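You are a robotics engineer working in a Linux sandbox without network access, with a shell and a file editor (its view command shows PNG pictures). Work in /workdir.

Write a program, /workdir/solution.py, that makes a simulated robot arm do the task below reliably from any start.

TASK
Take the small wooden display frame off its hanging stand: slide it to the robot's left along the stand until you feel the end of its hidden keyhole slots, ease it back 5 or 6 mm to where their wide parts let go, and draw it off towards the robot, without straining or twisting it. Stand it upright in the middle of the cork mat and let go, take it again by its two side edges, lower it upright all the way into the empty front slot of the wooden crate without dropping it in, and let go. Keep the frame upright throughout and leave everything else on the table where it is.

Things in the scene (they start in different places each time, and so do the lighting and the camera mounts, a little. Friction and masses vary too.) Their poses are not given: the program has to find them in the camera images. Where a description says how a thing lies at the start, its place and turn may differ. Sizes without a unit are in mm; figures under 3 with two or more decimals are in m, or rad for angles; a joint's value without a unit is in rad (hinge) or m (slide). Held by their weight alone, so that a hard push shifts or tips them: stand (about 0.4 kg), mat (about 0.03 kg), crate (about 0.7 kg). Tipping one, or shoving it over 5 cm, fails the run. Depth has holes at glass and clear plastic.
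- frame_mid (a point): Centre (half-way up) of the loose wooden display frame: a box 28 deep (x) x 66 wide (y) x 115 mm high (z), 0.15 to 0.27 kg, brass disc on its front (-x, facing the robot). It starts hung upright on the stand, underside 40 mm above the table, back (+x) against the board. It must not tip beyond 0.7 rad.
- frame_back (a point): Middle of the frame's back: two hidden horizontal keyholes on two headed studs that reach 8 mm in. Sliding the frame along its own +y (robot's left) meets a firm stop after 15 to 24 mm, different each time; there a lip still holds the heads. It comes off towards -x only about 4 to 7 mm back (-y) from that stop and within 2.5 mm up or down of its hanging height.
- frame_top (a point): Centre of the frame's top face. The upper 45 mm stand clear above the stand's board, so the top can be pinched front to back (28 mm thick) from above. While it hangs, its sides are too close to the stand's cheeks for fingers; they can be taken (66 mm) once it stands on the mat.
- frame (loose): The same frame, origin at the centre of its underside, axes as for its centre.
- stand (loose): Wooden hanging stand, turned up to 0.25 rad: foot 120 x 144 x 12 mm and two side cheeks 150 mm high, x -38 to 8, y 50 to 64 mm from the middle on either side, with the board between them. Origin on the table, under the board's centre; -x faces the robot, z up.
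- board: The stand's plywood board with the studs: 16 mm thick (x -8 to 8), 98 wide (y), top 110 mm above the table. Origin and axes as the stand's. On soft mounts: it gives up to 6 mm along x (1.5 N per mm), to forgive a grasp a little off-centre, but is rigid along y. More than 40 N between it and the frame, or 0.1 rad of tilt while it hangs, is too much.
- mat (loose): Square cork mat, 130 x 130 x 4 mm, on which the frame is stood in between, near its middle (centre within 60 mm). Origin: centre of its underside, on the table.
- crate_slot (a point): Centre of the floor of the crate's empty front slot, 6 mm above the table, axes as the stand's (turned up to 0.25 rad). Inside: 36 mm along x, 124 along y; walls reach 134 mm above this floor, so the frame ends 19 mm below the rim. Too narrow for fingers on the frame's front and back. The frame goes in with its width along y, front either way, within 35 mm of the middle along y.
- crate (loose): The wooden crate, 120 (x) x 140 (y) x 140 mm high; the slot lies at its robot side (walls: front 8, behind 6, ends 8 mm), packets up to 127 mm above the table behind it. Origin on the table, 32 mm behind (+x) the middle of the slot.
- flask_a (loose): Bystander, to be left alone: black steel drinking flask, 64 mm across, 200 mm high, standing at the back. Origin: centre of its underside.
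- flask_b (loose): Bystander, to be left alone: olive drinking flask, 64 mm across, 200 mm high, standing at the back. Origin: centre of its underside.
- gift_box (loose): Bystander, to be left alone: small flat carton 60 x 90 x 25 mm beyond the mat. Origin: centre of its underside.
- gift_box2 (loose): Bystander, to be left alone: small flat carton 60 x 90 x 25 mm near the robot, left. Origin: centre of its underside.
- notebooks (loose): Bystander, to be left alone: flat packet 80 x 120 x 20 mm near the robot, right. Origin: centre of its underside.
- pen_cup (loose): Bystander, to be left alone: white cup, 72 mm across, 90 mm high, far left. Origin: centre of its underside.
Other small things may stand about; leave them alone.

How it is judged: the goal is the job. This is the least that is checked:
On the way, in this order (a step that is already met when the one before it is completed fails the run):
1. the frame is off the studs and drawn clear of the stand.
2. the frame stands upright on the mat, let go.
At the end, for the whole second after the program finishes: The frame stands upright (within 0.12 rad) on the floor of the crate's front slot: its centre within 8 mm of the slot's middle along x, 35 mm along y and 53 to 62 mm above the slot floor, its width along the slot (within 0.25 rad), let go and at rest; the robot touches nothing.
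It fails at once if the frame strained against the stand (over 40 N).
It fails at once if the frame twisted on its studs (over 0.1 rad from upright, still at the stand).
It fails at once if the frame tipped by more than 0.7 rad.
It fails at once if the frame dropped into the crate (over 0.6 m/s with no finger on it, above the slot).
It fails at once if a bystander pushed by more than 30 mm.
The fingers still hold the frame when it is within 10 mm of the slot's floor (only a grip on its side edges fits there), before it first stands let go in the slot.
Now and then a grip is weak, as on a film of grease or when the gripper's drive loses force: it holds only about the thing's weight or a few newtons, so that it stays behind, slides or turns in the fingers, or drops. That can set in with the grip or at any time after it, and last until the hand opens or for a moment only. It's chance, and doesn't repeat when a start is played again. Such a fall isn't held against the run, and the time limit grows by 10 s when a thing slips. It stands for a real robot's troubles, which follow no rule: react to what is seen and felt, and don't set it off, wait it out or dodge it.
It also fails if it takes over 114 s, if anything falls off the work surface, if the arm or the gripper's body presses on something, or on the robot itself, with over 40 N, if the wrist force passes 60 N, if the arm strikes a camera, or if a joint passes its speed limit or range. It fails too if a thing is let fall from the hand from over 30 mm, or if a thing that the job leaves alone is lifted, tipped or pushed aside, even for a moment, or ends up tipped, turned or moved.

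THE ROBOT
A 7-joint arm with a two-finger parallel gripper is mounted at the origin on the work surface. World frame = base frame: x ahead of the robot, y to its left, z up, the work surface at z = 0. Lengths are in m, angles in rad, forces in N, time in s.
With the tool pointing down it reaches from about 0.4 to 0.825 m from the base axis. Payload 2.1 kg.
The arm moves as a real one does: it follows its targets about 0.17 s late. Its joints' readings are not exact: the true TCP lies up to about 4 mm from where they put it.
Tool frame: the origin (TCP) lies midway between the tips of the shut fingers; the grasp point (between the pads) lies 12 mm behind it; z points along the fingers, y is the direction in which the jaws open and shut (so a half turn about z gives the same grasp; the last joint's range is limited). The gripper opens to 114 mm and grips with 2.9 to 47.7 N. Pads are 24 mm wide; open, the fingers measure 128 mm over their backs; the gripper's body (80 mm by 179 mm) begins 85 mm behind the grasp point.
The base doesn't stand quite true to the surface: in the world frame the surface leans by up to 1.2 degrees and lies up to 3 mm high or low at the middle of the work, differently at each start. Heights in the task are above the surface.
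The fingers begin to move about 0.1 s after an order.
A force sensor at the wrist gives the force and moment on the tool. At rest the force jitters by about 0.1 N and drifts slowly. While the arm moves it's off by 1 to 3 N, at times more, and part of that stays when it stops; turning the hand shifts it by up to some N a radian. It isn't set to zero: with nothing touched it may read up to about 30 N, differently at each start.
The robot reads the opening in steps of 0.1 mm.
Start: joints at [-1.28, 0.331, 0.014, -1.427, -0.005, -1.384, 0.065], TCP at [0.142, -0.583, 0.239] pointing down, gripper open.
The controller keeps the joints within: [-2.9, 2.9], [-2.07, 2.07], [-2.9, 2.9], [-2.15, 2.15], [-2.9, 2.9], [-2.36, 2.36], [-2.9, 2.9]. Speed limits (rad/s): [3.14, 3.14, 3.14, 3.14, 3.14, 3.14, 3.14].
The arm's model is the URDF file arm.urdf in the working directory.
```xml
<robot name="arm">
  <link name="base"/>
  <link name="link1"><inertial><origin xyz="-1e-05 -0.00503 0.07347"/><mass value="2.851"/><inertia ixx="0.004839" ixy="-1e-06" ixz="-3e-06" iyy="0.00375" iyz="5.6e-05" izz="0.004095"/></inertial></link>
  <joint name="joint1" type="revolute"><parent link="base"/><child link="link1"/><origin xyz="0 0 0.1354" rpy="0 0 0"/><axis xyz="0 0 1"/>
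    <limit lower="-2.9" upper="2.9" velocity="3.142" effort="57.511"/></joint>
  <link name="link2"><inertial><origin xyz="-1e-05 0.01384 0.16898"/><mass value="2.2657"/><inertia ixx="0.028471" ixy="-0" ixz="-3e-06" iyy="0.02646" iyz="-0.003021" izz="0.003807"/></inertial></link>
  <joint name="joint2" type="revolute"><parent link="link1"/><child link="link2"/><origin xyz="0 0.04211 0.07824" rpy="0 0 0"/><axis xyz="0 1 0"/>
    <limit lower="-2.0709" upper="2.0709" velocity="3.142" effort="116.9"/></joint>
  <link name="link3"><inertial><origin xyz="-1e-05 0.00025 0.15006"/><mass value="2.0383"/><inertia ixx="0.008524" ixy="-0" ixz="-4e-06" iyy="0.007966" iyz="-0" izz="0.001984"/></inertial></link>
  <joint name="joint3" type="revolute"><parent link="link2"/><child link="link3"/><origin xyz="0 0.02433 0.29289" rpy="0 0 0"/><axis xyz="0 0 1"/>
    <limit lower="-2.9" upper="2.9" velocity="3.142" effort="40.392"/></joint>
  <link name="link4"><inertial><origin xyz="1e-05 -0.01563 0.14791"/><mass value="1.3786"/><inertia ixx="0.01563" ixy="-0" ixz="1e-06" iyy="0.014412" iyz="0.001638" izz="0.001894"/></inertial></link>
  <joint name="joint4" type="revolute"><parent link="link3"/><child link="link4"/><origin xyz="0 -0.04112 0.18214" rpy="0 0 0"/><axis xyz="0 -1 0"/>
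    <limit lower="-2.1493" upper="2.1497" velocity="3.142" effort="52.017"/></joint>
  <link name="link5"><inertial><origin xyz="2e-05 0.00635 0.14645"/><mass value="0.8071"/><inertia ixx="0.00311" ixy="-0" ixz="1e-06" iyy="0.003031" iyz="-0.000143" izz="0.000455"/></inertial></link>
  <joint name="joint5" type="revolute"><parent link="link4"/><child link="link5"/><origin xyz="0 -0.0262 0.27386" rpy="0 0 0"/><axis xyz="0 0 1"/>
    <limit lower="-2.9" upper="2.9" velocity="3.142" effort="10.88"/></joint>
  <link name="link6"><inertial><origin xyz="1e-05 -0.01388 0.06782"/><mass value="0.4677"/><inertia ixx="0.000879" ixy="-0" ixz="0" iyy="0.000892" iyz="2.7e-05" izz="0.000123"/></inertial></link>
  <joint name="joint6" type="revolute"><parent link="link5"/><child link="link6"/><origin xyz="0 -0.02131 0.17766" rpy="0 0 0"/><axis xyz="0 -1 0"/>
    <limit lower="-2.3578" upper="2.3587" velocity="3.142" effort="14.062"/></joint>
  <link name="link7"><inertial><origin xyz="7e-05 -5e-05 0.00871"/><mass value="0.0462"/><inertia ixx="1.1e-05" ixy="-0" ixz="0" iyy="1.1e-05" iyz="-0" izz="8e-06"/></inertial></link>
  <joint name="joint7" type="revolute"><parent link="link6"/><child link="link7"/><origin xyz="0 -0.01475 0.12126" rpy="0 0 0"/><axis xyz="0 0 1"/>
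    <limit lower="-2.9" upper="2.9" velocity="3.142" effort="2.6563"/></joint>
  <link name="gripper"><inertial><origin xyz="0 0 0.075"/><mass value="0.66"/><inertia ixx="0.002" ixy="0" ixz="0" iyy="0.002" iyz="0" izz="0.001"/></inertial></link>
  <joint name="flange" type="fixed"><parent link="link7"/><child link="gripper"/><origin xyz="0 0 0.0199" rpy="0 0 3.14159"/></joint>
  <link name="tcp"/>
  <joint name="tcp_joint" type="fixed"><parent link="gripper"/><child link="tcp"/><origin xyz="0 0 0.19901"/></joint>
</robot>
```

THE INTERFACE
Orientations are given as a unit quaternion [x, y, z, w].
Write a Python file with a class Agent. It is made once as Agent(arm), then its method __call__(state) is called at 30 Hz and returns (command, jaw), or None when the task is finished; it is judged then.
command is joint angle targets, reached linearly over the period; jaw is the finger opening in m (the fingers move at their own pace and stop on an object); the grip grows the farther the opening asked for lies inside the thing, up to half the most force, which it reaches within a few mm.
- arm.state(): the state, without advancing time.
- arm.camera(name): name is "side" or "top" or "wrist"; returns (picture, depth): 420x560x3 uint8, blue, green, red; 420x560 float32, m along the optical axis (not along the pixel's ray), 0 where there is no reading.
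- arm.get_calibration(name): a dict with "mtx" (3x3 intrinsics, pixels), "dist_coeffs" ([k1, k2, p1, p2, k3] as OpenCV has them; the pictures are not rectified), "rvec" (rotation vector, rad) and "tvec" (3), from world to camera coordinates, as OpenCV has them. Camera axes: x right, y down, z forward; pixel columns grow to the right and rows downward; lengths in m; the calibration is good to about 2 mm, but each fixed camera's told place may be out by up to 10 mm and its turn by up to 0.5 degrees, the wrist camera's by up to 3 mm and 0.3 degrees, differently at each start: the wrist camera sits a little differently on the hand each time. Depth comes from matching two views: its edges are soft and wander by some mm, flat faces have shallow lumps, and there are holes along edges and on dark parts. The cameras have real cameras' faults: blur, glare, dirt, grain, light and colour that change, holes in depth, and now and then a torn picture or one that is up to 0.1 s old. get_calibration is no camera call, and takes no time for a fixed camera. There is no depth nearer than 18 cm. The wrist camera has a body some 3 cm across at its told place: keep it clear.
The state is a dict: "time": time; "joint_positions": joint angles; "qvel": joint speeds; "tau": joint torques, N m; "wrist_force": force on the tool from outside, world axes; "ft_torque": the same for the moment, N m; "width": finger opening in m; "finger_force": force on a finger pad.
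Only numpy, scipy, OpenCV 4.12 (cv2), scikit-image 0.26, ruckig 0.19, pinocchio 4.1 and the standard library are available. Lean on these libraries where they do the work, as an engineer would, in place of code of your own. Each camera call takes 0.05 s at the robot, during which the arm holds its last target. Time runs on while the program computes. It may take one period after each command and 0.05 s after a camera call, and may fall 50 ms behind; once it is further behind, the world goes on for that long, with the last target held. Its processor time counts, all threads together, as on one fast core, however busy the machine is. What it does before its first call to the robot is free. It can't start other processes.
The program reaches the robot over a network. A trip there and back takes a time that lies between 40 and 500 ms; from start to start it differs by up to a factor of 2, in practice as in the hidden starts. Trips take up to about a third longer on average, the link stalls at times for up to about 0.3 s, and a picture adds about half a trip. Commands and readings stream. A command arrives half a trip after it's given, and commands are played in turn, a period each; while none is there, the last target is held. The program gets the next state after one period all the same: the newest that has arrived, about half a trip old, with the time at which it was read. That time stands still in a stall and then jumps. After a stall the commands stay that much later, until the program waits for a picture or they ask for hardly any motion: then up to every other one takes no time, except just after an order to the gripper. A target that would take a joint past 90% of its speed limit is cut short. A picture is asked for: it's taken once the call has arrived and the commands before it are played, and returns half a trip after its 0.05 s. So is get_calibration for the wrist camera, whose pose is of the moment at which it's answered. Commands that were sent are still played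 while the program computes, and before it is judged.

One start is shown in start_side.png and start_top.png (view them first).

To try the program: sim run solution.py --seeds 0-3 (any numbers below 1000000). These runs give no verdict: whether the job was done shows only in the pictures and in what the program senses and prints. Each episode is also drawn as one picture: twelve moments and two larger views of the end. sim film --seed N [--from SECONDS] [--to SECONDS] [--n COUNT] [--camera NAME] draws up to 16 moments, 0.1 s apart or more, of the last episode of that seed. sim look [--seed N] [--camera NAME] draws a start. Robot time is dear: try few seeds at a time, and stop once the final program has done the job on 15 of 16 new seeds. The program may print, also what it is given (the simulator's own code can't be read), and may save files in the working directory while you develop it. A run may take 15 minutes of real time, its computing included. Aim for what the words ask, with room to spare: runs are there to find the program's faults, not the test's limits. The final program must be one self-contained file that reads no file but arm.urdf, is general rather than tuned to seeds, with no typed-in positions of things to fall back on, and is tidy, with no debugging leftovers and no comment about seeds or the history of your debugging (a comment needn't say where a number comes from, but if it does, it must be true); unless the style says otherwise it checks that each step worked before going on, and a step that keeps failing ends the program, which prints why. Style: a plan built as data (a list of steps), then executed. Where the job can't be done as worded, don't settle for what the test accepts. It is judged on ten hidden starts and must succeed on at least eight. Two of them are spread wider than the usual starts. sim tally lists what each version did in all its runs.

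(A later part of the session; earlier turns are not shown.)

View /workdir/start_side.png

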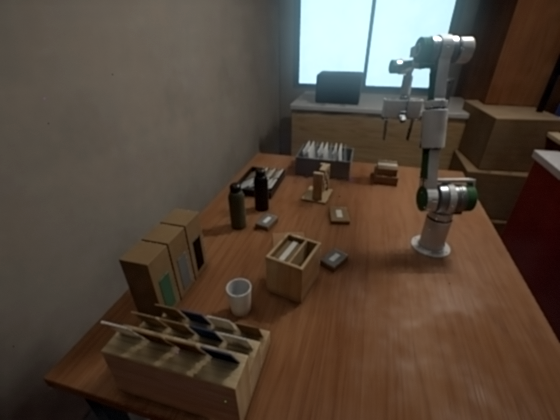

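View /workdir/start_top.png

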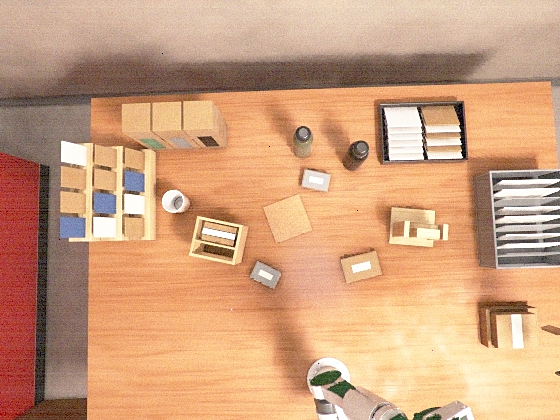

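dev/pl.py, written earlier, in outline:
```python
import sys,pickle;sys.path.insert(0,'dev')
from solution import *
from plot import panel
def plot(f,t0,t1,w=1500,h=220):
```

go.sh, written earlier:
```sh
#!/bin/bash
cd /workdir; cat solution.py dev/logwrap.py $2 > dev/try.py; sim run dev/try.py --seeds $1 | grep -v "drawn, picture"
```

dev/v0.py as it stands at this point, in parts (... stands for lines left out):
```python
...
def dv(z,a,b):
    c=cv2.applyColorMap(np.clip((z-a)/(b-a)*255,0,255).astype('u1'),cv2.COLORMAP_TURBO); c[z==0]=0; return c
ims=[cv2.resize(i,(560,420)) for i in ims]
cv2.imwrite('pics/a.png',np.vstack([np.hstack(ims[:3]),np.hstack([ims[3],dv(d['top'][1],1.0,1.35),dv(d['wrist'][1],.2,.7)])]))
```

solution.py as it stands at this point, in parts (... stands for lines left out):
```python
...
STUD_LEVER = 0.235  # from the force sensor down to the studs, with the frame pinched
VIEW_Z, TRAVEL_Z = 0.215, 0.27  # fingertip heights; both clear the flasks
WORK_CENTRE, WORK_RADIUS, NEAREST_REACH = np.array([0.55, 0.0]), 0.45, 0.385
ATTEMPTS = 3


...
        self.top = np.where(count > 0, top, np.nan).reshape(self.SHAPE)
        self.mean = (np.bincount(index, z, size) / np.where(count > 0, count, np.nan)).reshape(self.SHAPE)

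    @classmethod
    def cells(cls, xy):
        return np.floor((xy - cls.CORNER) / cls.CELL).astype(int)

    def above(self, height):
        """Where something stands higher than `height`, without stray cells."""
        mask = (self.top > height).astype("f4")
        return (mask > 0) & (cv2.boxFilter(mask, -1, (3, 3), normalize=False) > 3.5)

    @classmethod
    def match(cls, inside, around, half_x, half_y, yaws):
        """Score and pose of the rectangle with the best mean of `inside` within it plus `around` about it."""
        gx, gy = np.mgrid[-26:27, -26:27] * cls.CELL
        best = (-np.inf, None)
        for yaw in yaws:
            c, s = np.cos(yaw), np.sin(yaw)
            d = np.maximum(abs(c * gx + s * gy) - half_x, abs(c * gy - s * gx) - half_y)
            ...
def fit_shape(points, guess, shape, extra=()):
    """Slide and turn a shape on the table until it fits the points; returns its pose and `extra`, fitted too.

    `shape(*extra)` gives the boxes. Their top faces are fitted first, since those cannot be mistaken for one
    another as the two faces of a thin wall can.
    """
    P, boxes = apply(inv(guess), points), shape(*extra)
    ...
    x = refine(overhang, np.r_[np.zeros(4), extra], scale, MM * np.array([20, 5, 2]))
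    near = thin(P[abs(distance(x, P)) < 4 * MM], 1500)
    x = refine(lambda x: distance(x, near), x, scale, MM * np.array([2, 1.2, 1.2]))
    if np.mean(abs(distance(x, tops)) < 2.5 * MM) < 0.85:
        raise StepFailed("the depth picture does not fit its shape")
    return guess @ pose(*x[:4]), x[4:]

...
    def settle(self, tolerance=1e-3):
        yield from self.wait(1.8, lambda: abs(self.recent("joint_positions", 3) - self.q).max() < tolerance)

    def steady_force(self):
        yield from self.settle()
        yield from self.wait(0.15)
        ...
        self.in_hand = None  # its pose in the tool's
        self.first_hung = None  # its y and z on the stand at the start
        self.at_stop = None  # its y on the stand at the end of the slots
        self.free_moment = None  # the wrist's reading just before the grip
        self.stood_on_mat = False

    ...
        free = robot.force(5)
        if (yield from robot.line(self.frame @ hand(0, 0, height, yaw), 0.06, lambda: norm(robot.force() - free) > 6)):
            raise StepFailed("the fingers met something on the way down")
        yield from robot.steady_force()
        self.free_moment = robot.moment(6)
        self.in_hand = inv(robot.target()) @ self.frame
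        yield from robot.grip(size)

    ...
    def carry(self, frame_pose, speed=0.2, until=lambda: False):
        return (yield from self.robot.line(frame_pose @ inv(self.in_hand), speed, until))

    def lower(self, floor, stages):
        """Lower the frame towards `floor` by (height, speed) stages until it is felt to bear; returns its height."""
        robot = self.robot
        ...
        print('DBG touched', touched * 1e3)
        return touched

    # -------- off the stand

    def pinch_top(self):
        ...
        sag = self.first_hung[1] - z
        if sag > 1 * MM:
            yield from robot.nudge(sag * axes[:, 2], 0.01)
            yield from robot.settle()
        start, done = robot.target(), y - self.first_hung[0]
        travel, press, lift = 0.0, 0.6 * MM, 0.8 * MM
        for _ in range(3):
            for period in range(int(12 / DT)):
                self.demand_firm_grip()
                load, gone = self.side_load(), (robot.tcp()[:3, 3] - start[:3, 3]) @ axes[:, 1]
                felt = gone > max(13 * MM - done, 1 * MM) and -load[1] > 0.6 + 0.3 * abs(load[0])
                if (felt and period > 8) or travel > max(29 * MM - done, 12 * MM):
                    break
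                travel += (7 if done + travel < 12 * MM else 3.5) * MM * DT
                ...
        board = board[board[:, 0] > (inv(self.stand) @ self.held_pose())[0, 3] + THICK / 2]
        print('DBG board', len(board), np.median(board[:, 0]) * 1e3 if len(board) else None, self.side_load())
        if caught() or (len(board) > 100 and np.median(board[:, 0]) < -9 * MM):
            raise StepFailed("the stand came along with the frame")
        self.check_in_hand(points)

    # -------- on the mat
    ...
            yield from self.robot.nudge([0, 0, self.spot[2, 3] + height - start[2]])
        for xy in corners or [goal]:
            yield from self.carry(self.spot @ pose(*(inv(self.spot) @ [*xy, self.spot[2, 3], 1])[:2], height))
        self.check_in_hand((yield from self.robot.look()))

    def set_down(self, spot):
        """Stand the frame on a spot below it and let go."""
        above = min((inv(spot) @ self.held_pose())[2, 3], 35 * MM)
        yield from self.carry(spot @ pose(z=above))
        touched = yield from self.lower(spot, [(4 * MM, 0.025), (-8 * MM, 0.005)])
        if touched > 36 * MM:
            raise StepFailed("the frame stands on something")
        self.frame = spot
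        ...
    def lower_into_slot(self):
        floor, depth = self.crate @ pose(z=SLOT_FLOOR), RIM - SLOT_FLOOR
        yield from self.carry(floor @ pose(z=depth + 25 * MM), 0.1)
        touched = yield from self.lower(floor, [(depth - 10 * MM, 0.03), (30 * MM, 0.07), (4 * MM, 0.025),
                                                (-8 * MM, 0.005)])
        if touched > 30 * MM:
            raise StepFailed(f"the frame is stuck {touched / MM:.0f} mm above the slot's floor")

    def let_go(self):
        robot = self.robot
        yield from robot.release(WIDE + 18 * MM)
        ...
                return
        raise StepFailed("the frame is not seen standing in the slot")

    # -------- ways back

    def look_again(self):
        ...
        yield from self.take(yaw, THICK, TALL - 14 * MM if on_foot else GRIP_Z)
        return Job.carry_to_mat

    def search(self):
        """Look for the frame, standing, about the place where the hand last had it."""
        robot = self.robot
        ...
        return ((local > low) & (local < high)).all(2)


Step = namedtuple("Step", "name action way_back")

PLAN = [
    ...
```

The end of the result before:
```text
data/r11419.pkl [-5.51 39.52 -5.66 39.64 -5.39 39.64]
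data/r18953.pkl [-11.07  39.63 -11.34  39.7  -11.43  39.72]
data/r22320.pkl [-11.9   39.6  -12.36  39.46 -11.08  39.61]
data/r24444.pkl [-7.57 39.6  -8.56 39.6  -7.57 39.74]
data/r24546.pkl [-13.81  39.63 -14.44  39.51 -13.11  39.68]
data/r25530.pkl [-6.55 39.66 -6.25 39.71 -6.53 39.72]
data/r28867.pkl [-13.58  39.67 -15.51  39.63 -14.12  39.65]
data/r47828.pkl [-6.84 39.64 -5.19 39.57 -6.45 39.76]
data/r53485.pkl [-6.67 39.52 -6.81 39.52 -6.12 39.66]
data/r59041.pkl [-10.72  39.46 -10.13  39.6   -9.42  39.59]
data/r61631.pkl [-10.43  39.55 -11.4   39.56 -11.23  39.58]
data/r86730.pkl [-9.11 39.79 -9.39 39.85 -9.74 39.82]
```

```bash
cd /workdir; mv data/r*.pkl old/; dev/go.sh 10-11; dev/go.sh 14-17
```

```text
seed 10: ran (60.91 s, 1.06 s of it while the program computed)
  peaks (forces smoothed over 0.04 s; joint_speed as a share of its limit): {'wrist_N': 10.19, 'joint_speed': 0.72}
  printed:
    DBG scores 0.64967215 0.57530206
    DBG mat 1.803 [ 0.417 -0.047]
    DBG places [-6.607 39.618 -5.043 39.532 -6.292 39.666]
    DBG mount [1.319 2.976 0.   ] [-0.002 -0.001 -0.   ] stand [0.624 0.234 0.002] -0.17116723985109894
    DBG stop felt True 17.8 press 0.3 [-0.581 -0.799]
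    DBG in hand -0.004 -1.8 716 0 0.0
    DBG place 12.1 [2.958 2.982] [-0.207 -1.248]
    DBG in hand -0.013 -1.7 709 0 0.0
    DBG place 6.5 [0.103 0.118] [-0.007 -0.042]
    DBG board 1274 0.31012765765014993 [-0.009 -0.024]
    DBG in hand -0.011 -1.8 706 0 0.0
    DBG spot 0.0 0.0 0.0026935387249230613 0.0
    DBG route [0.528 0.262] [array([ 0.418, -0.048])]
    DBG in hand -0.015 -1.6 608 0 0.0
    DBG touched -1.130368642554322
    DBG frame [(array([ 0.69 , -0.736, -1.147]), 0.003), (array([ 0.617, -0.621, -1.115]), 0.019)]
    DBG in hand 0.001 0.3 854 0 0.0
    DBG in hand -0.007 0.5 845 0 0.0
    DBG touched 0.3385674014444312
    DBG end 1661 [-13.271  -0.684  11.616 -31.097   0.82   30.271 119.27  121.237 122.975]
    Done: the frame stands in the crate's slot.
    LOG data/r47331.pkl t 59.0833
seed 11: ran (63.5 s, 1.04 s of it while the program computed)
  peaks (forces smoothed over 0.04 s; joint_speed as a share of its limit): {'wrist_N': 10.16, 'joint_speed': 0.72}
  printed:
    DBG scores 0.6531603 0.5253637
    DBG mat 1.9188242 [0.468 0.018]
    DBG places [-10.811  39.443 -11.074  39.621  -9.278  39.427]
    DBG mount [ 1.533 -1.115  0.   ] [0.005 0.001 0.   ] stand [ 0.432  0.204 -0.004] -0.23455950553428948
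    DBG stop felt True 22.2 press 0.6 [-0.433 -0.744]
    DBG in hand 0.005 -0.8 601 0 0.0
    DBG place 11.5 [3.092 3.185] [-0.159 -1.373]
    DBG in hand 0.003 -0.9 697 0 0.0
    DBG place 6.4 [-0.065 -0.458] [-0.002  0.02 ]
    DBG board 1282 0.6454513760781599 [-0.031  0.033]
    DBG in hand -0.004 -0.8 688 0 0.0
    DBG spot 0.0 0.0 -0.20755791017052533 0.0
    DBG route [0.337 0.237] [array([0.362, 0.353]), array([0.527, 0.292]), array([0.467, 0.018])]
    DBG in hand -0.002 -1.0 691 0 0.0
    DBG touched 0.02081285556303214
    DBG frame [(array([ 0.198, -0.448, -0.026]), -0.003), (array([ 0.301, -0.891,  0.18 ]), 0.005)]
    DBG in hand 0.003 0.6 839 0 0.0
    DBG in hand -0.009 0.8 836 0 0.0
    DBG touched 0.0709807763445841
    DBG end 1713 [-12.953  -0.21   11.816 -31.046  -0.818  30.37  119.354 121.262 123.077]
    Done: the frame stands in the crate's slot.
    LOG data/r65065.pkl t 61.7
2 run
seed 14: ran (63.77 s, 0.99 s of it while the program computed)
  peaks (forces smoothed over 0.04 s; joint_speed as a share of its limit): {'wrist_N': 9.04, 'joint_speed': 0.74}
  printed:
    DBG scores 0.68817806 0.5856975
    DBG mat 1.9087029 [ 0.552 -0.112]
    DBG places [-6.585 39.621 -5.35  39.778 -6.726 39.655]
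    DBG mount [0.959 0.059 0.   ] [-0.001 -0.002  0.   ] stand [ 0.555 -0.363  0.006] 0.1834220132658822
    DBG stop felt True 18.9 press 1.1 [-0.857 -0.884]
    DBG in hand 0.011 -0.6 723 0 0.0
    DBG place 11.8 [3.834 3.468] [ 0.225 -1.153]
    DBG in hand 0.004 -0.5 712 0 0.0
    DBG place 5.8 [0.21  0.573] [-0.031  0.005]
    DBG board 1295 1.3419716304516327 [-0.048  0.005]
    DBG in hand -0.0 -0.8 693 0 0.0
    DBG spot 0.0 0.0 0.14815025984986652 0.0
    DBG route [ 0.455 -0.371] [array([ 0.458, -0.208]), array([ 0.552, -0.112])]
    DBG in hand -0.007 -0.6 689 0 0.0
    DBG touched 0.31412804521049886
    DBG frame [(array([ 0.051, -0.493, -0.218]), -0.015), (array([-0.042, -0.422, -0.003]), -0.019)]
    DBG in hand 0.004 1.0 868 0 0.0
    DBG in hand -0.005 1.3 842 0 0.0
    DBG touched 0.010757903491850906
    DBG end 1746 [-13.176  -0.281  11.877 -31.859  -0.308  29.818 119.627 121.314 123.115]
    Done: the frame stands in the crate's slot.
    LOG data/r57507.pkl t 61.8917
seed 15: ran (68.82 s, 1.27 s of it while the program computed)
  peaks (forces smoothed over 0.04 s; joint_speed as a share of its limit): {'wrist_N': 9.01, 'joint_speed': 0.72}
  printed:
    DBG scores 0.7594807 0.61874974
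    DBG mat 1.3045025 [0.637 0.037]
    DBG mat 1.9100723 [0.637 0.037]
    DBG places [-6.747 39.518 -7.416 39.562 -6.074 39.762]
    DBG mount [-0.635  3.305  0.   ] [-0.001  0.005 -0.   ] stand [0.475 0.373 0.006] -0.22435576145186412
    21.7 s: could not slide it to the stop: the grip went weak
    DBG places [-6.44  39.62  -6.225 39.693]
    DBG stop felt True 18.4 press 0.1 [-0.654 -0.936]
    DBG in hand -0.008 -0.2 644 0 0.0
    DBG place 11.7 [2.926 2.636] [-0.223 -1.456]
    DBG in hand -0.004 -0.5 652 0 0.0
    DBG place 6.0 [ 0.715 -0.038] [-0.017 -0.023]
    DBG board 1261 -0.08951549682850723 [-0.064 -0.016]
    DBG in hand -0.008 -0.4 655 0 0.0
    DBG spot 0.0 0.0 -0.14910970773313428 0.0
    DBG route [0.38  0.405] [array([0.343, 0.292]), array([0.638, 0.037])]
    DBG in hand -0.005 -0.5 671 0 0.0
    DBG touched -0.3971301913521519
    DBG frame [(array([ 0.22 , -0.478, -0.433]), -0.01), (array([ 0.346, -1.279, -0.294]), -0.009)]
    59.2 s: could not lift it: the grip went weak
    63.0 s: could not recover from failing to lift it: the frame met nothing to stand on
    67.2 s: could not recover from failing to lift it: the frame met nothing to stand on
    Giving up: 'lift it' keeps failing.
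    LOG data/r38913.pkl t 67.2333
seed 16: ran (66.08 s, 1.06 s of it while the program computed)
  peaks (forces smoothed over 0.04 s; joint_speed as a share of its limit): {'wrist_N': 12.61, 'joint_speed': 0.73}
  printed:
    DBG scores 0.6497401 0.6492046
    DBG mat 1.9530121 [ 0.438 -0.047]
    DBG places [-12.323  39.589 -11.966  39.707 -11.686  39.692]
    DBG mount [1.182 0.565 0.   ] [0.002 0.002 0.   ] stand [ 0.536 -0.285  0.009] -0.07481061829195587
    DBG stop felt True 24.0 press 0.7 [-0.357 -0.814]
    DBG in hand -0.001 -0.4 682 0 0.0
    DBG place 11.9 [2.302 1.851] [-0.046 -1.697]
    DBG in hand 0.008 -0.8 705 0 0.0
    DBG place 6.2 [0.651 0.365] [-0.036 -0.014]
    DBG board 1245 0.8029694500559792 [ 0.039 -0.048]
    DBG in hand 0.002 -0.7 698 0 0.0
    DBG spot 0.0 0.0 0.05452337981458906 0.0
    DBG route [ 0.438 -0.269] [array([ 0.438, -0.047])]
    DBG in hand -0.002 -0.7 693 0 0.0
    DBG touched -1.2479345526136276
    DBG frame [(array([ 0.256,  0.285, -1.362]), -0.013), (array([ 0.193, -0.102, -1.313]), -0.009)]
    DBG in hand 0.001 0.6 850 0 0.0
    DBG in hand -0.003 0.4 710 0 0.0
    DBG touched 0.23454863926966607
    DBG end 1699 [-13.036  -0.438  11.504 -31.163   0.051  30.115 119.311 121.498 123.197]
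    Done: the frame stands in the crate's slot.
    LOG data/r54343.pkl t 64.1667
seed 17: ran (61.01 s, 1.03 s of it while the program computed)
  peaks (forces smoothed over 0.04 s; joint_speed as a share of its limit): {'wrist_N': 9.11, 'joint_speed': 0.72}
  printed:
    DBG scores 0.7030637 0.53560483
    DBG mat 1.6671274 [ 0.603 -0.022]
    DBG places [-11.21   39.469 -11.468  39.566 -11.477  39.522]
    DBG mount [-2.147  0.164  0.   ] [ 0.004 -0.     0.   ] stand [0.52  0.224 0.006] -0.06876666510552223
    DBG stop felt True 23.2 press 0.1 [-0.214 -0.693]
    DBG in hand -0.003 -1.0 671 0 0.0
    DBG place 11.9 [3.09 2.35] [ 0.05  -1.173]
    DBG in hand -0.007 -0.9 661 0 0.0
    DBG place 6.1 [0.395 0.166] [-0.123 -0.027]
    DBG board 1296 0.3847684463613721 [-0.08  0.  ]
    DBG in hand -0.004 -0.9 672 0 0.0
    DBG spot 0.0 0.0 -0.00453520296185668 0.0
    DBG route [0.42 0.24] [array([0.438, 0.093]), array([ 0.602, -0.023])]
    DBG in hand -0.006 -0.9 656 0 0.0
    DBG touched 0.6561728248057064
    DBG frame [(array([ 0.505, -0.251,  0.27 ]), -0.01), (array([ 0.524, -1.071,  0.584]), -0.004)]
    DBG in hand 0.004 0.3 812 0 0.0
    DBG in hand -0.019 0.6 787 0 0.0
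    DBG touched 4.767059602818341
    DBG end 1776 [-12.939   0.017  12.01  -30.953  -0.693  30.197 119.59  121.371 123.203]
    Done: the frame stands in the crate's slot.
    LOG data/r91716.pkl t 59.225
4 run
```

```bash
cd /workdir; python - <<'E'
import sys;sys.path.insert(0,'dev')
from pl import *
def zoom(f,b):
    a,c=span(f,'slide it',b); return plot(f,a-.7,c,w=1000)
ims=[plot('38913',56.5,67,w=1000),plot('91716',*span('91716','lift it','lower it'),w=1000),zoom('57507','draw'),zoom('65065','draw')]
cv2.imwrite('pics/a.png',np.vstack([np.hstack(ims[:2]),np.hstack(ims[2:])]))
E
```

View /workdir/pics/a.png

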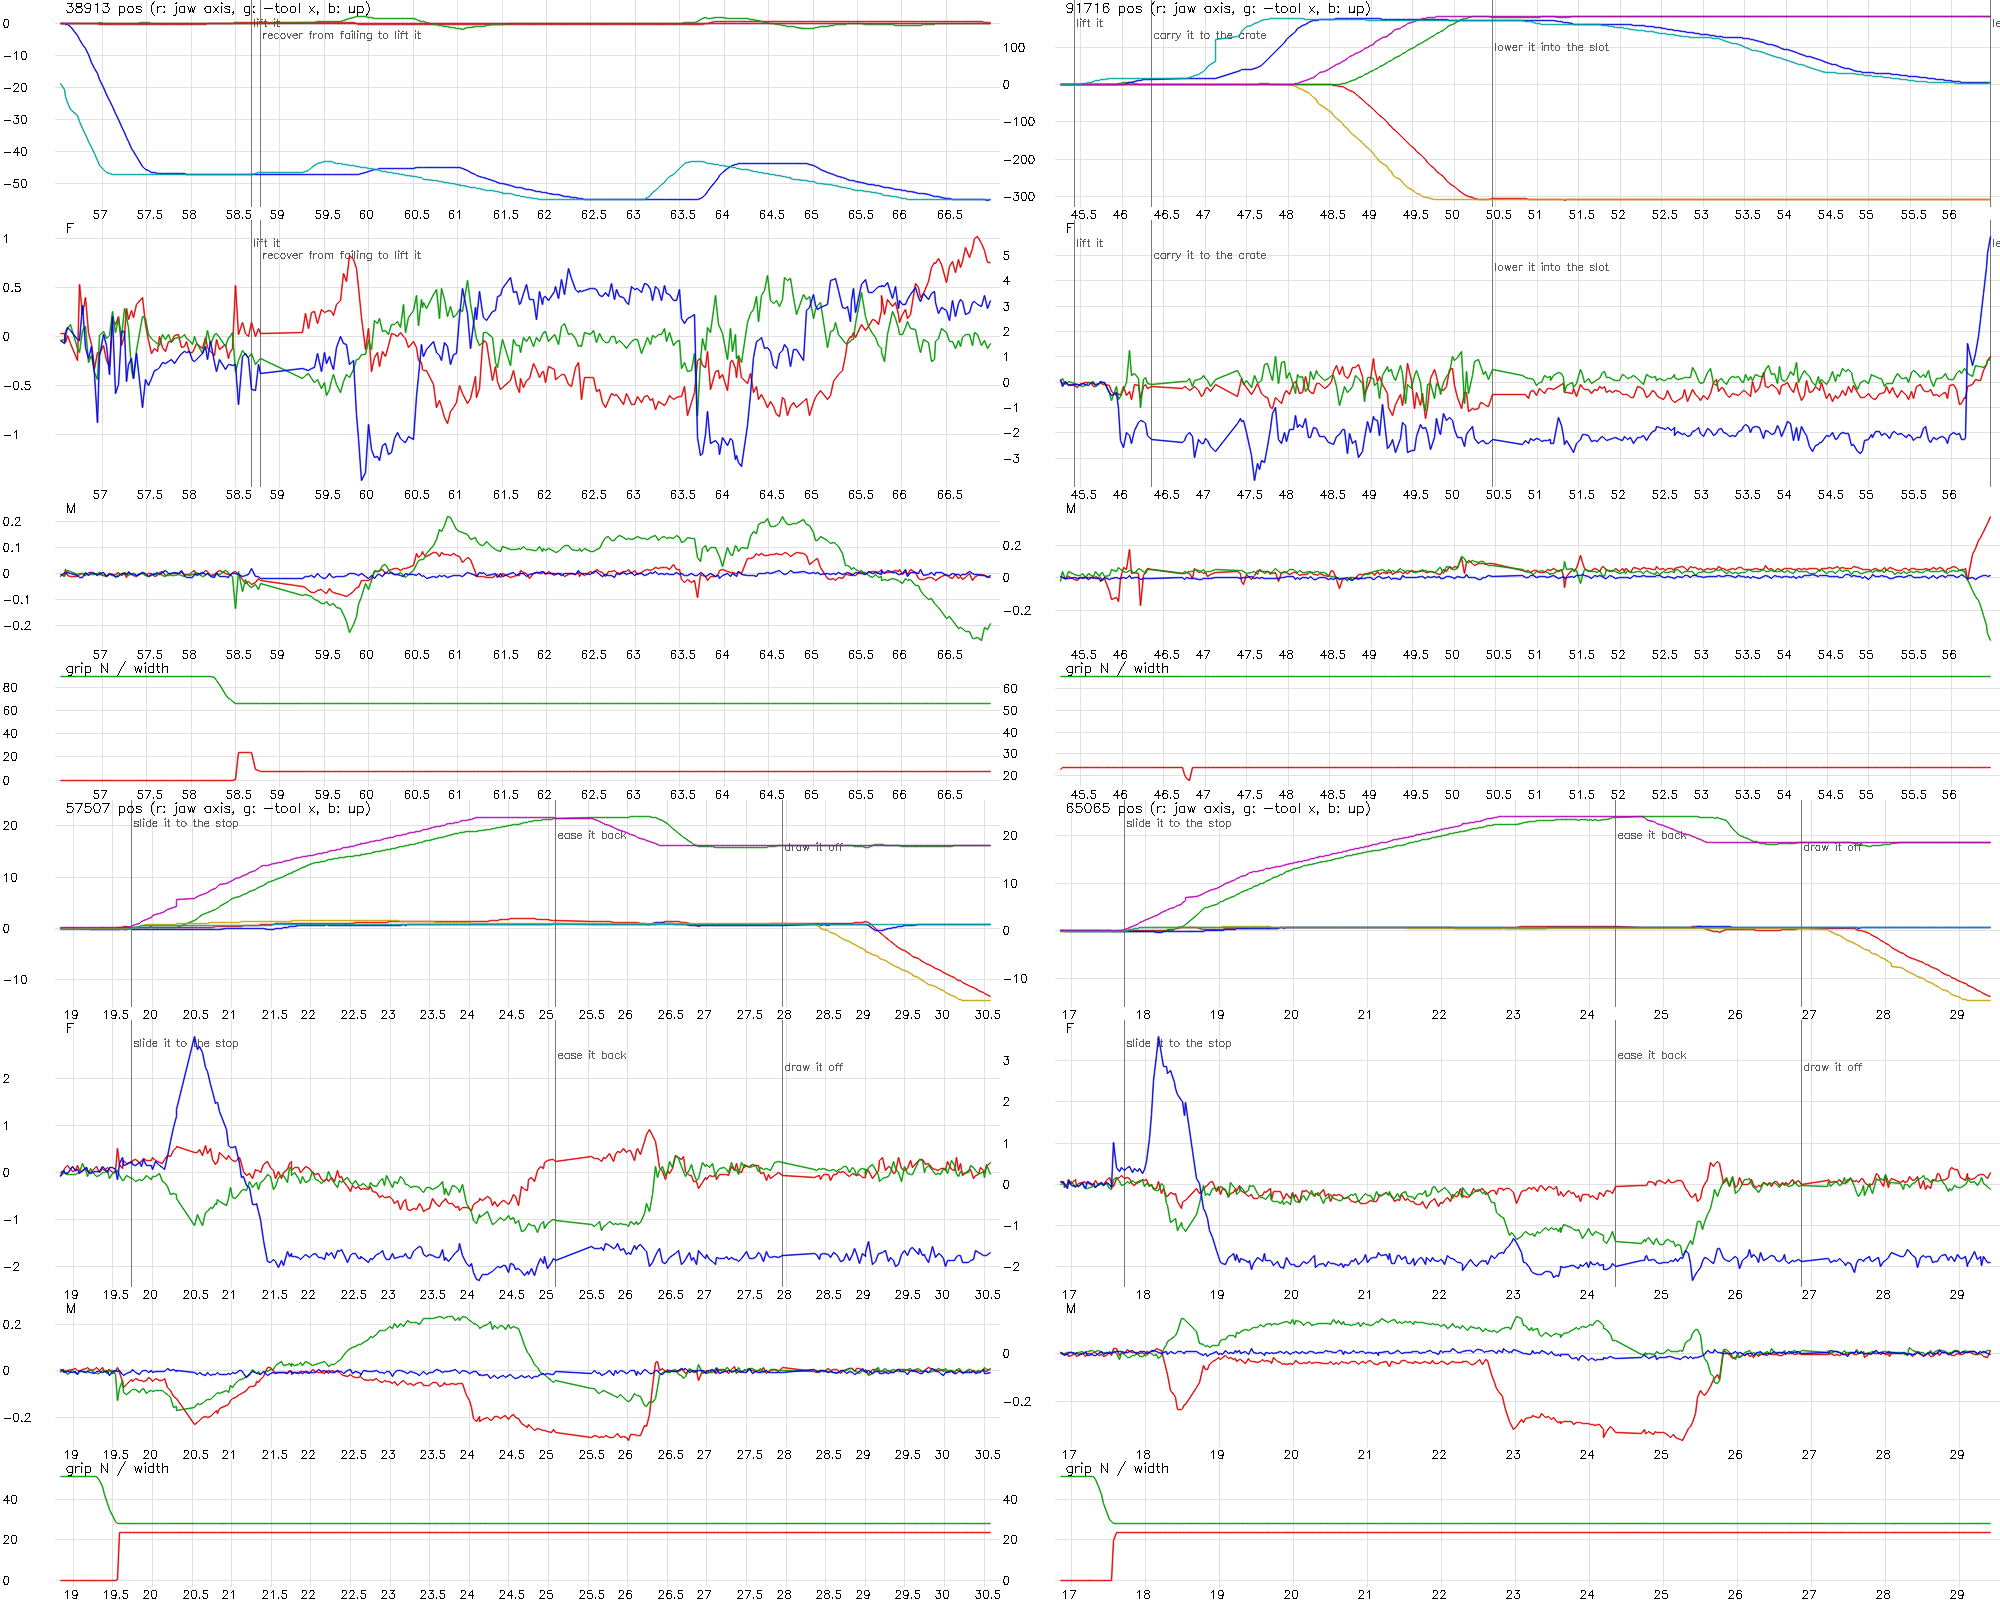

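```bash
cd /workdir; python - <<'E'
s=open('solution.py').read()
def rep(a,b):
    global s
    assert s.count(a)==1,(s.count(a),a)
    s=s.replace(a,b)
def between(a,b,new):
    global s
    i=s.index(a); j=s.index(b,i); s=s[:i]+new+s[j:]
rep('''    `shape(*extra)` gives the boxes. Their top faces are fitted first, since those cannot be mistaken for one
    another as the two faces of a thin wall can.''','''    `shape(*extra)` gives the boxes, and `extra` moves only the last. Their top faces are fitted first, since
    those cannot be mistaken for one another as the two faces of a thin wall can.''')
rep('''    if np.mean(abs(distance(x, tops)) < 2.5 * MM) < 0.85:
        raise''','''    on_last = box_distance(apply(inv(pose(*x[:4])), tops), shape(*x[4:])[-1:]) < 2.5 * MM
    if np.mean(abs(distance(x, tops)) < 2.5 * MM) < 0.8 or (len(extra) and on_last.sum() < 60):
        raise''')
rep("self.free_moment = None  # the wrist's reading just before the grip","self.free_force = self.free_moment = None  # the wrist's readings just before the grip")
rep('''        yield from robot.steady_force()
        self.free_moment = robot.moment(6)
''','''        yield from robot.settle()
        yield from robot.wait(0.15)
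        self.free_force, self.free_moment = robot.force(6), robot.moment(6)
''')
between("    def steady_force","    def swing","")
between("    def lower(self","    # -------- off the stand",'''    def uplift(self, count=3):
        """The upward force on the tool: minus the frame's weight while that hangs in the fingers."""
        return self.robot.force(count)[2] - self.free_force[2]

    def check_hanging(self, points):
        self.check_in_hand(points)
        if self.in_hand[2, 3] > GRIP_Z + 10 * MM and self.uplift(6) > -0.7:
            self.robot.held = None
            raise StepFailed("the frame has slid down onto something")

    def lower(self, floor, stages):
        """Lower the frame towards `floor` by (height, speed) stages until it is felt to bear; returns its height."""
        robot = self.robot
        yield from robot.settle(4e-3)
        hanging = self.uplift(6)

        def bearing(newtons=2.5):
            return self.uplift() - hanging > newtons

        stages = [stage for stage in stages if stage[0] < (inv(floor) @ self.held_pose())[2, 3]]
        while stages:
            height, speed = stages[0]
            if not (yield from self.carry(floor @ pose(z=height), speed, bearing)):
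                stages.pop(0)
            elif not (yield from robot.wait(0.1, lambda: not bearing(1.5))):
                break
        if not (yield from robot.wait(1.0, lambda: bearing(1.2))) and self.uplift(6) < -0.7:
            raise StepFailed("the frame met nothing to stand on")
        touched = (inv(floor) @ robot.tcp() @ self.in_hand)[2, 3]
        yield from self.carry(floor @ pose(z=touched), 0.05)
        print('DBG touched', touched * 1e3)
        return touched

''')
rep('''                felt = gone > max(13 * MM - done, 1 * MM) and -load[1] > 0.6 + 0.3 * abs(load[0])
''','''                rubbing = 0.3 * abs(load[0]) + 0.4 * max(self.uplift() + 1.0, 0.0)
                felt = gone > max(13 * MM - done, 1 * MM) and -load[1] > 0.6 + rubbing
''')
rep('''            raise StepFailed("the stand came along with the frame")
        self.check_in_hand(points)''','''            raise StepFailed("the stand came along with the frame")
        self.check_hanging(points)''')
rep('''height))
        self.check_in_hand((yield from self.robot.look()))''','''height))
        self.check_hanging((yield from self.robot.look()))''')
rep("[(4 * MM, 0.025), (-8 * MM, 0.005)])\n        if touched > 36","TOUCH_DOWN)\n        if touched > 36")
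rep('''[(depth - 10 * MM, 0.03), (30 * MM, 0.07), (4 * MM, 0.025),
                                                (-8 * MM, 0.005)])''','''[(depth - 10 * MM, 0.03), (30 * MM, 0.07), *TOUCH_DOWN])''')
rep("ATTEMPTS = 3","TOUCH_DOWN = [(4 * MM, 0.025), (-6 * MM, 0.005)]  # (height, speed) stages for setting the frame down\nATTEMPTS = 3")
between("    def let_go(self","    # -------- ways back",'''    def seen_in_slot(self, points):
        """The frame's pose if its top shows at the height that it has standing in the slot, or None."""
        level = (SLOT_FLOOR + TALL) / MM
        top = within(apply(inv(self.crate), points), (-13, 13), (-57, 57), (level - 3.5, level + 3.5))
        if len(top) < 200:
            return None
        print('DBG end', len(top), np.percentile(top * 1e3, [2, 50, 98], axis=0).T.ravel())
        return self.crate @ pose(*np.percentile(top[:, :2], [3, 97], axis=0).mean(0), SLOT_FLOOR)

    def let_go(self):
        robot = self.robot
        yield from robot.release(WIDE + 18 * MM)
        yield from robot.nudge((VIEW_Z - robot.target()[2, 3]) * self.crate[:3, 2], 0.15)
        for _ in range(3):
            if self.seen_in_slot((yield from robot.look())) is not None:
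                return
        raise StepFailed("the frame is not seen standing in the slot")

''')
between("    def search(self","Step = namedtuple",'''    def reseat(self):
        """Take the frame that slipped into the slot and lower it to the floor in hand."""
        yield from self.take(0.0, WIDE)
        yield from self.carry(self.frame @ pose(z=14 * MM), 0.05)
        yield from self.lower(self.frame, TOUCH_DOWN)
        return Job.let_go

    def search(self):
        """Look for the frame, standing, about the place where the hand last had it."""
        robot = self.robot
        near = robot.tcp()[:2, 3]
        yield from robot.release(min(robot.state["width"] + 16 * MM, OPEN))
        yield from robot.rise(VIEW_Z)
        robot.jaw = OPEN
        nearby = (norm(HeightMap.XY - near, axis=2) < 0.2) & ~HeightMap.under(self.crate, CRATE, 8 * MM)
        for yaw in (0.0, -QUARTER, QUARTER):
            yield from robot.swing(hand(*near, TRAVEL_Z, yaw))
            points = yield from robot.look()
            in_slot = self.seen_in_slot(points)
            if in_slot is not None:
                self.frame = in_slot
                return (yield from self.reseat())
            heights = HeightMap(points, near, 0.3)
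            level = nearby & (heights.top > TALL - 2 * MM) & (heights.top < TALL + 30 * MM)
            score, frame = heights.match(level, -0.5 * level, THICK / 2, WIDE / 2, np.linspace(-QUARTER, QUARTER, 25))
            print('DBG search', score, frame[:2, 3], yaw_of(frame))
            if score > 0.65:
                base = np.median(heights.mean[level & HeightMap.under(frame, FRAME, -4 * MM)]) - TALL
                self.frame = laid_on_table(points, frame) @ pose(z=base)
                return (yield from self.retake())
        raise StepFailed("the frame is not standing anywhere near")


''')
rep('''    def above(self, height):''','''    @classmethod
    def under(cls, T, boxes, margin):
        """The cells within the outline of a shape."""
        local = (cls.XY - T[:2, 3]) @ T[:2, :2]
        return ((local > boxes[:, 0:4:2].min(0) - margin) & (local < boxes[:, 1:4:2].max(0) + margin)).all(2)

    def above(self, height):''')
open('solution.py','w').write(s)
E
cat > dev/inject.py <<'E'

_call=Agent.__call__
def _inj(s,st):
    r=_call(s,st)
    if r is None: return r
    if not hasattr(s,'plan'): s.plan=list(FAULTS); s.n=0; s.last=None; s.left=0
    s.n=s.n+1 if s.a.step==s.last else 0; s.last=s.a.step
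    if s.plan and s.plan[0][0]==s.a.step and s.n>=s.plan[0][1]*30:
        _,_,kind=s.plan.pop(0); print('INJECT',kind,s.a.step,st['time'])
        if kind=='drop': s.left=12; s.w=st['width']+.003
        if kind=='weak': s.left=-4; s.rob().weak=lambda: True
    if s.left>0: s.left-=1; return r[0],s.w
    if s.left<0:
        s.left+=1
        if s.left==0: del s.rob().weak
    return r
Agent.__call__=_inj
E
mk(){ (echo "FAULTS=$2"; cat dev/inject.py; echo "$3") > dev/inj_$1.py; }
mk a '[("draw it off",0,"weak"),("carry it to the mat",2.0,"drop"),("lift it",0.2,"weak")]'
mk b '[("draw it off",2.2,"drop"),("lower it into the slot",3.0,"drop")]'
mk c '[("carry it to the crate",1.6,"drop")]' '
_eb=Job.ease_back
def _once(self):
    global EASE_BACK
    EASE_BACK=.0015 if not hasattr(self,"o") else .0055; self.o=1
    yield from _eb(self)
PLAN[6]=PLAN[6]._replace(action=_once)'
sed -i 's/("draw it off",0,"weak")/("ease it back",1.2,"weak")/' dev/inj_a.py; sed -i 's/s.left=-4;/s.left=-45 if "ease" in s.a.step else -20;/' dev/inj_a.py
mv data/r*.pkl old/; dev/go.sh 18 dev/inj_a.py; dev/go.sh 19 dev/inj_b.py; dev/go.sh 20 dev/inj_c.py
```

```text
seed 18: ran (55.53 s, 2.56 s of it while the program computed)
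  peaks (forces smoothed over 0.04 s; joint_speed as a share of its limit): {'wrist_N': 4.79, 'joint_speed': 0.74}
  printed:
    DBG scores 0.5695253 0.6565008
    DBG mat 1.9807999 [ 0.478 -0.012]
    DBG places [-11.178  39.711 -10.563  39.631 -11.045  39.698]
    DBG mount [ 1.601 -0.445  0.   ] [ 0.001 -0.    -0.   ] stand [ 0.535 -0.354  0.003] -0.20893008646918287
    DBG stop felt True 22.5 press 0.9 [-0.434 -0.919]
    DBG in hand -0.002 -1.2 689 0 0.0
    DBG place 12.3 [2.882 2.202] [-0.027 -1.31 ]
    INJECT weak ease it back 27.975
    29.5 s: could not ease it back: the grip went weak
    DBG search 0.18461539 [ 0.507 -0.542] -1.5707963267948963
    DBG search 0.18461539 [ 0.507 -0.542] -1.5707963267948963
    DBG search 0.15384616 [ 0.507 -0.542] -1.5707963267948963
    41.3 s: could not recover from failing to ease it back: the frame is not standing anywhere near
    DBG search 0.23076923 [ 0.498 -0.412] -1.5707963267948963
    DBG search 0.21538462 [ 0.507 -0.537] -1.5707963267948963
    DBG search 0.15384616 [ 0.507 -0.542] -1.5707963267948963
    53.9 s: could not recover from failing to ease it back: the frame is not standing anywhere near
    Giving up: 'ease it back' keeps failing.
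    LOG data/r76302.pkl t 53.4833
1 run
seed 19: ran (68.72 s, 0.97 s of it while the program computed)
  peaks (forces smoothed over 0.04 s; joint_speed as a share of its limit): {'wrist_N': 11.06, 'joint_speed': 0.73}
  printed:
    DBG scores 0.70621556 0.5006749
    DBG mat 1.9375929 [0.502 0.013]
    DBG places [-5.288 39.74  -4.733 39.65  -5.144 39.708]
    DBG mount [0.45  1.748 0.   ] [ 0.    -0.003  0.   ] stand [ 0.46  -0.381 -0.005] -0.21885908565658813
    DBG stop felt True 17.2 press 1.4 [-0.383 -0.772]
    DBG in hand -0.0 -0.6 684 0 0.0
    DBG place 11.9 [3.153 3.033] [-0.053 -1.346]
    DBG in hand -0.002 -0.5 680 0 0.0
    DBG place 6.3 [ 0.349 -0.177] [-0.059 -0.018]
    INJECT drop draw it off 30.15
    DBG board 1235 2.3130968232332183 [0.051 0.143]
    DBG in hand 0.001 -0.5 684 0 0.0
    DBG spot 0.0 0.0 -0.10141105178322095 0.0
    DBG route [ 0.364 -0.351] [array([0.502, 0.012])]
    DBG in hand 0.014 -2.1 714 1865 27.7
    DBG touched 2.0181026375488686
    DBG frame [(array([18.899,  0.211,  0.894]), -0.001), (array([19.177, -0.537,  1.014]), -0.005)]
    DBG in hand -0.012 1.9 829 0 0.0
    DBG in hand -0.011 1.7 818 0 0.0
    INJECT drop lower it into the slot 52.9583
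    54.0 s: could not lower it into the slot: the frame slipped from the fingers
    DBG end 1045 [-10.252   0.759  11.607 -32.606  -2.64   27.405 118.525 120.835 122.908]
    DBG touched -0.03803116921173577
    DBG end 1465 [-10.237   0.924  11.123 -33.004  -1.86   27.674 119.213 121.105 122.954]
    Done: the frame stands in the crate's slot.
    LOG data/r13131.pkl t 66.8667
1 run
seed 20: ran (66.85 s, 1.58 s of it while the program computed)
  peaks (forces smoothed over 0.04 s; joint_speed as a share of its limit): {'wrist_N': 4.84, 'joint_speed': 0.74}
  printed:
    DBG scores 0.6879956 0.61155564
    DBG mat 1.9488 [ 0.573 -0.103]
    DBG places [-7.779 39.546 -6.931 39.761 -7.724 39.775]
    DBG mount [-0.181  0.435  0.   ] [-0.001  0.003 -0.   ] stand [ 0.523 -0.304  0.007] 0.01499122961732777
    DBG stop felt True 20.0 press 2.4 [-0.085 -0.646]
    DBG in hand 0.039 0.4 762 0 0.0
    DBG place 12.0 [0.644] [-0.043 -0.923]
    DBG in hand 0.043 0.5 731 0 0.0
    27.4 s: could not ease it back: the frame has moved in the fingers
    DBG places [10.616 37.278 10.64  37.453]
    38.0 s: could not slide it to the stop: the grip went weak
    DBG places [11.208 37.5   11.724 37.451]
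    DBG stop felt True 1.9 press 1.1 [-0.48  -0.784]
    DBG in hand 0.051 -0.8 798 0 0.0
    50.7 s: could not slide it to the stop: the frame has moved in the fingers
    DBG places [13.543 37.867 13.036 37.779]
    DBG stop felt False 10.2 press 1.5 [-0.238 -0.39 ]
    DBG in hand 0.097 -0.6 906 0 0.0
    65.4 s: could not slide it to the stop: the frame has moved in the fingers
    Giving up: 'slide it to the stop' keeps failing.
    LOG data/r44997.pkl t 64.9083
1 run
```

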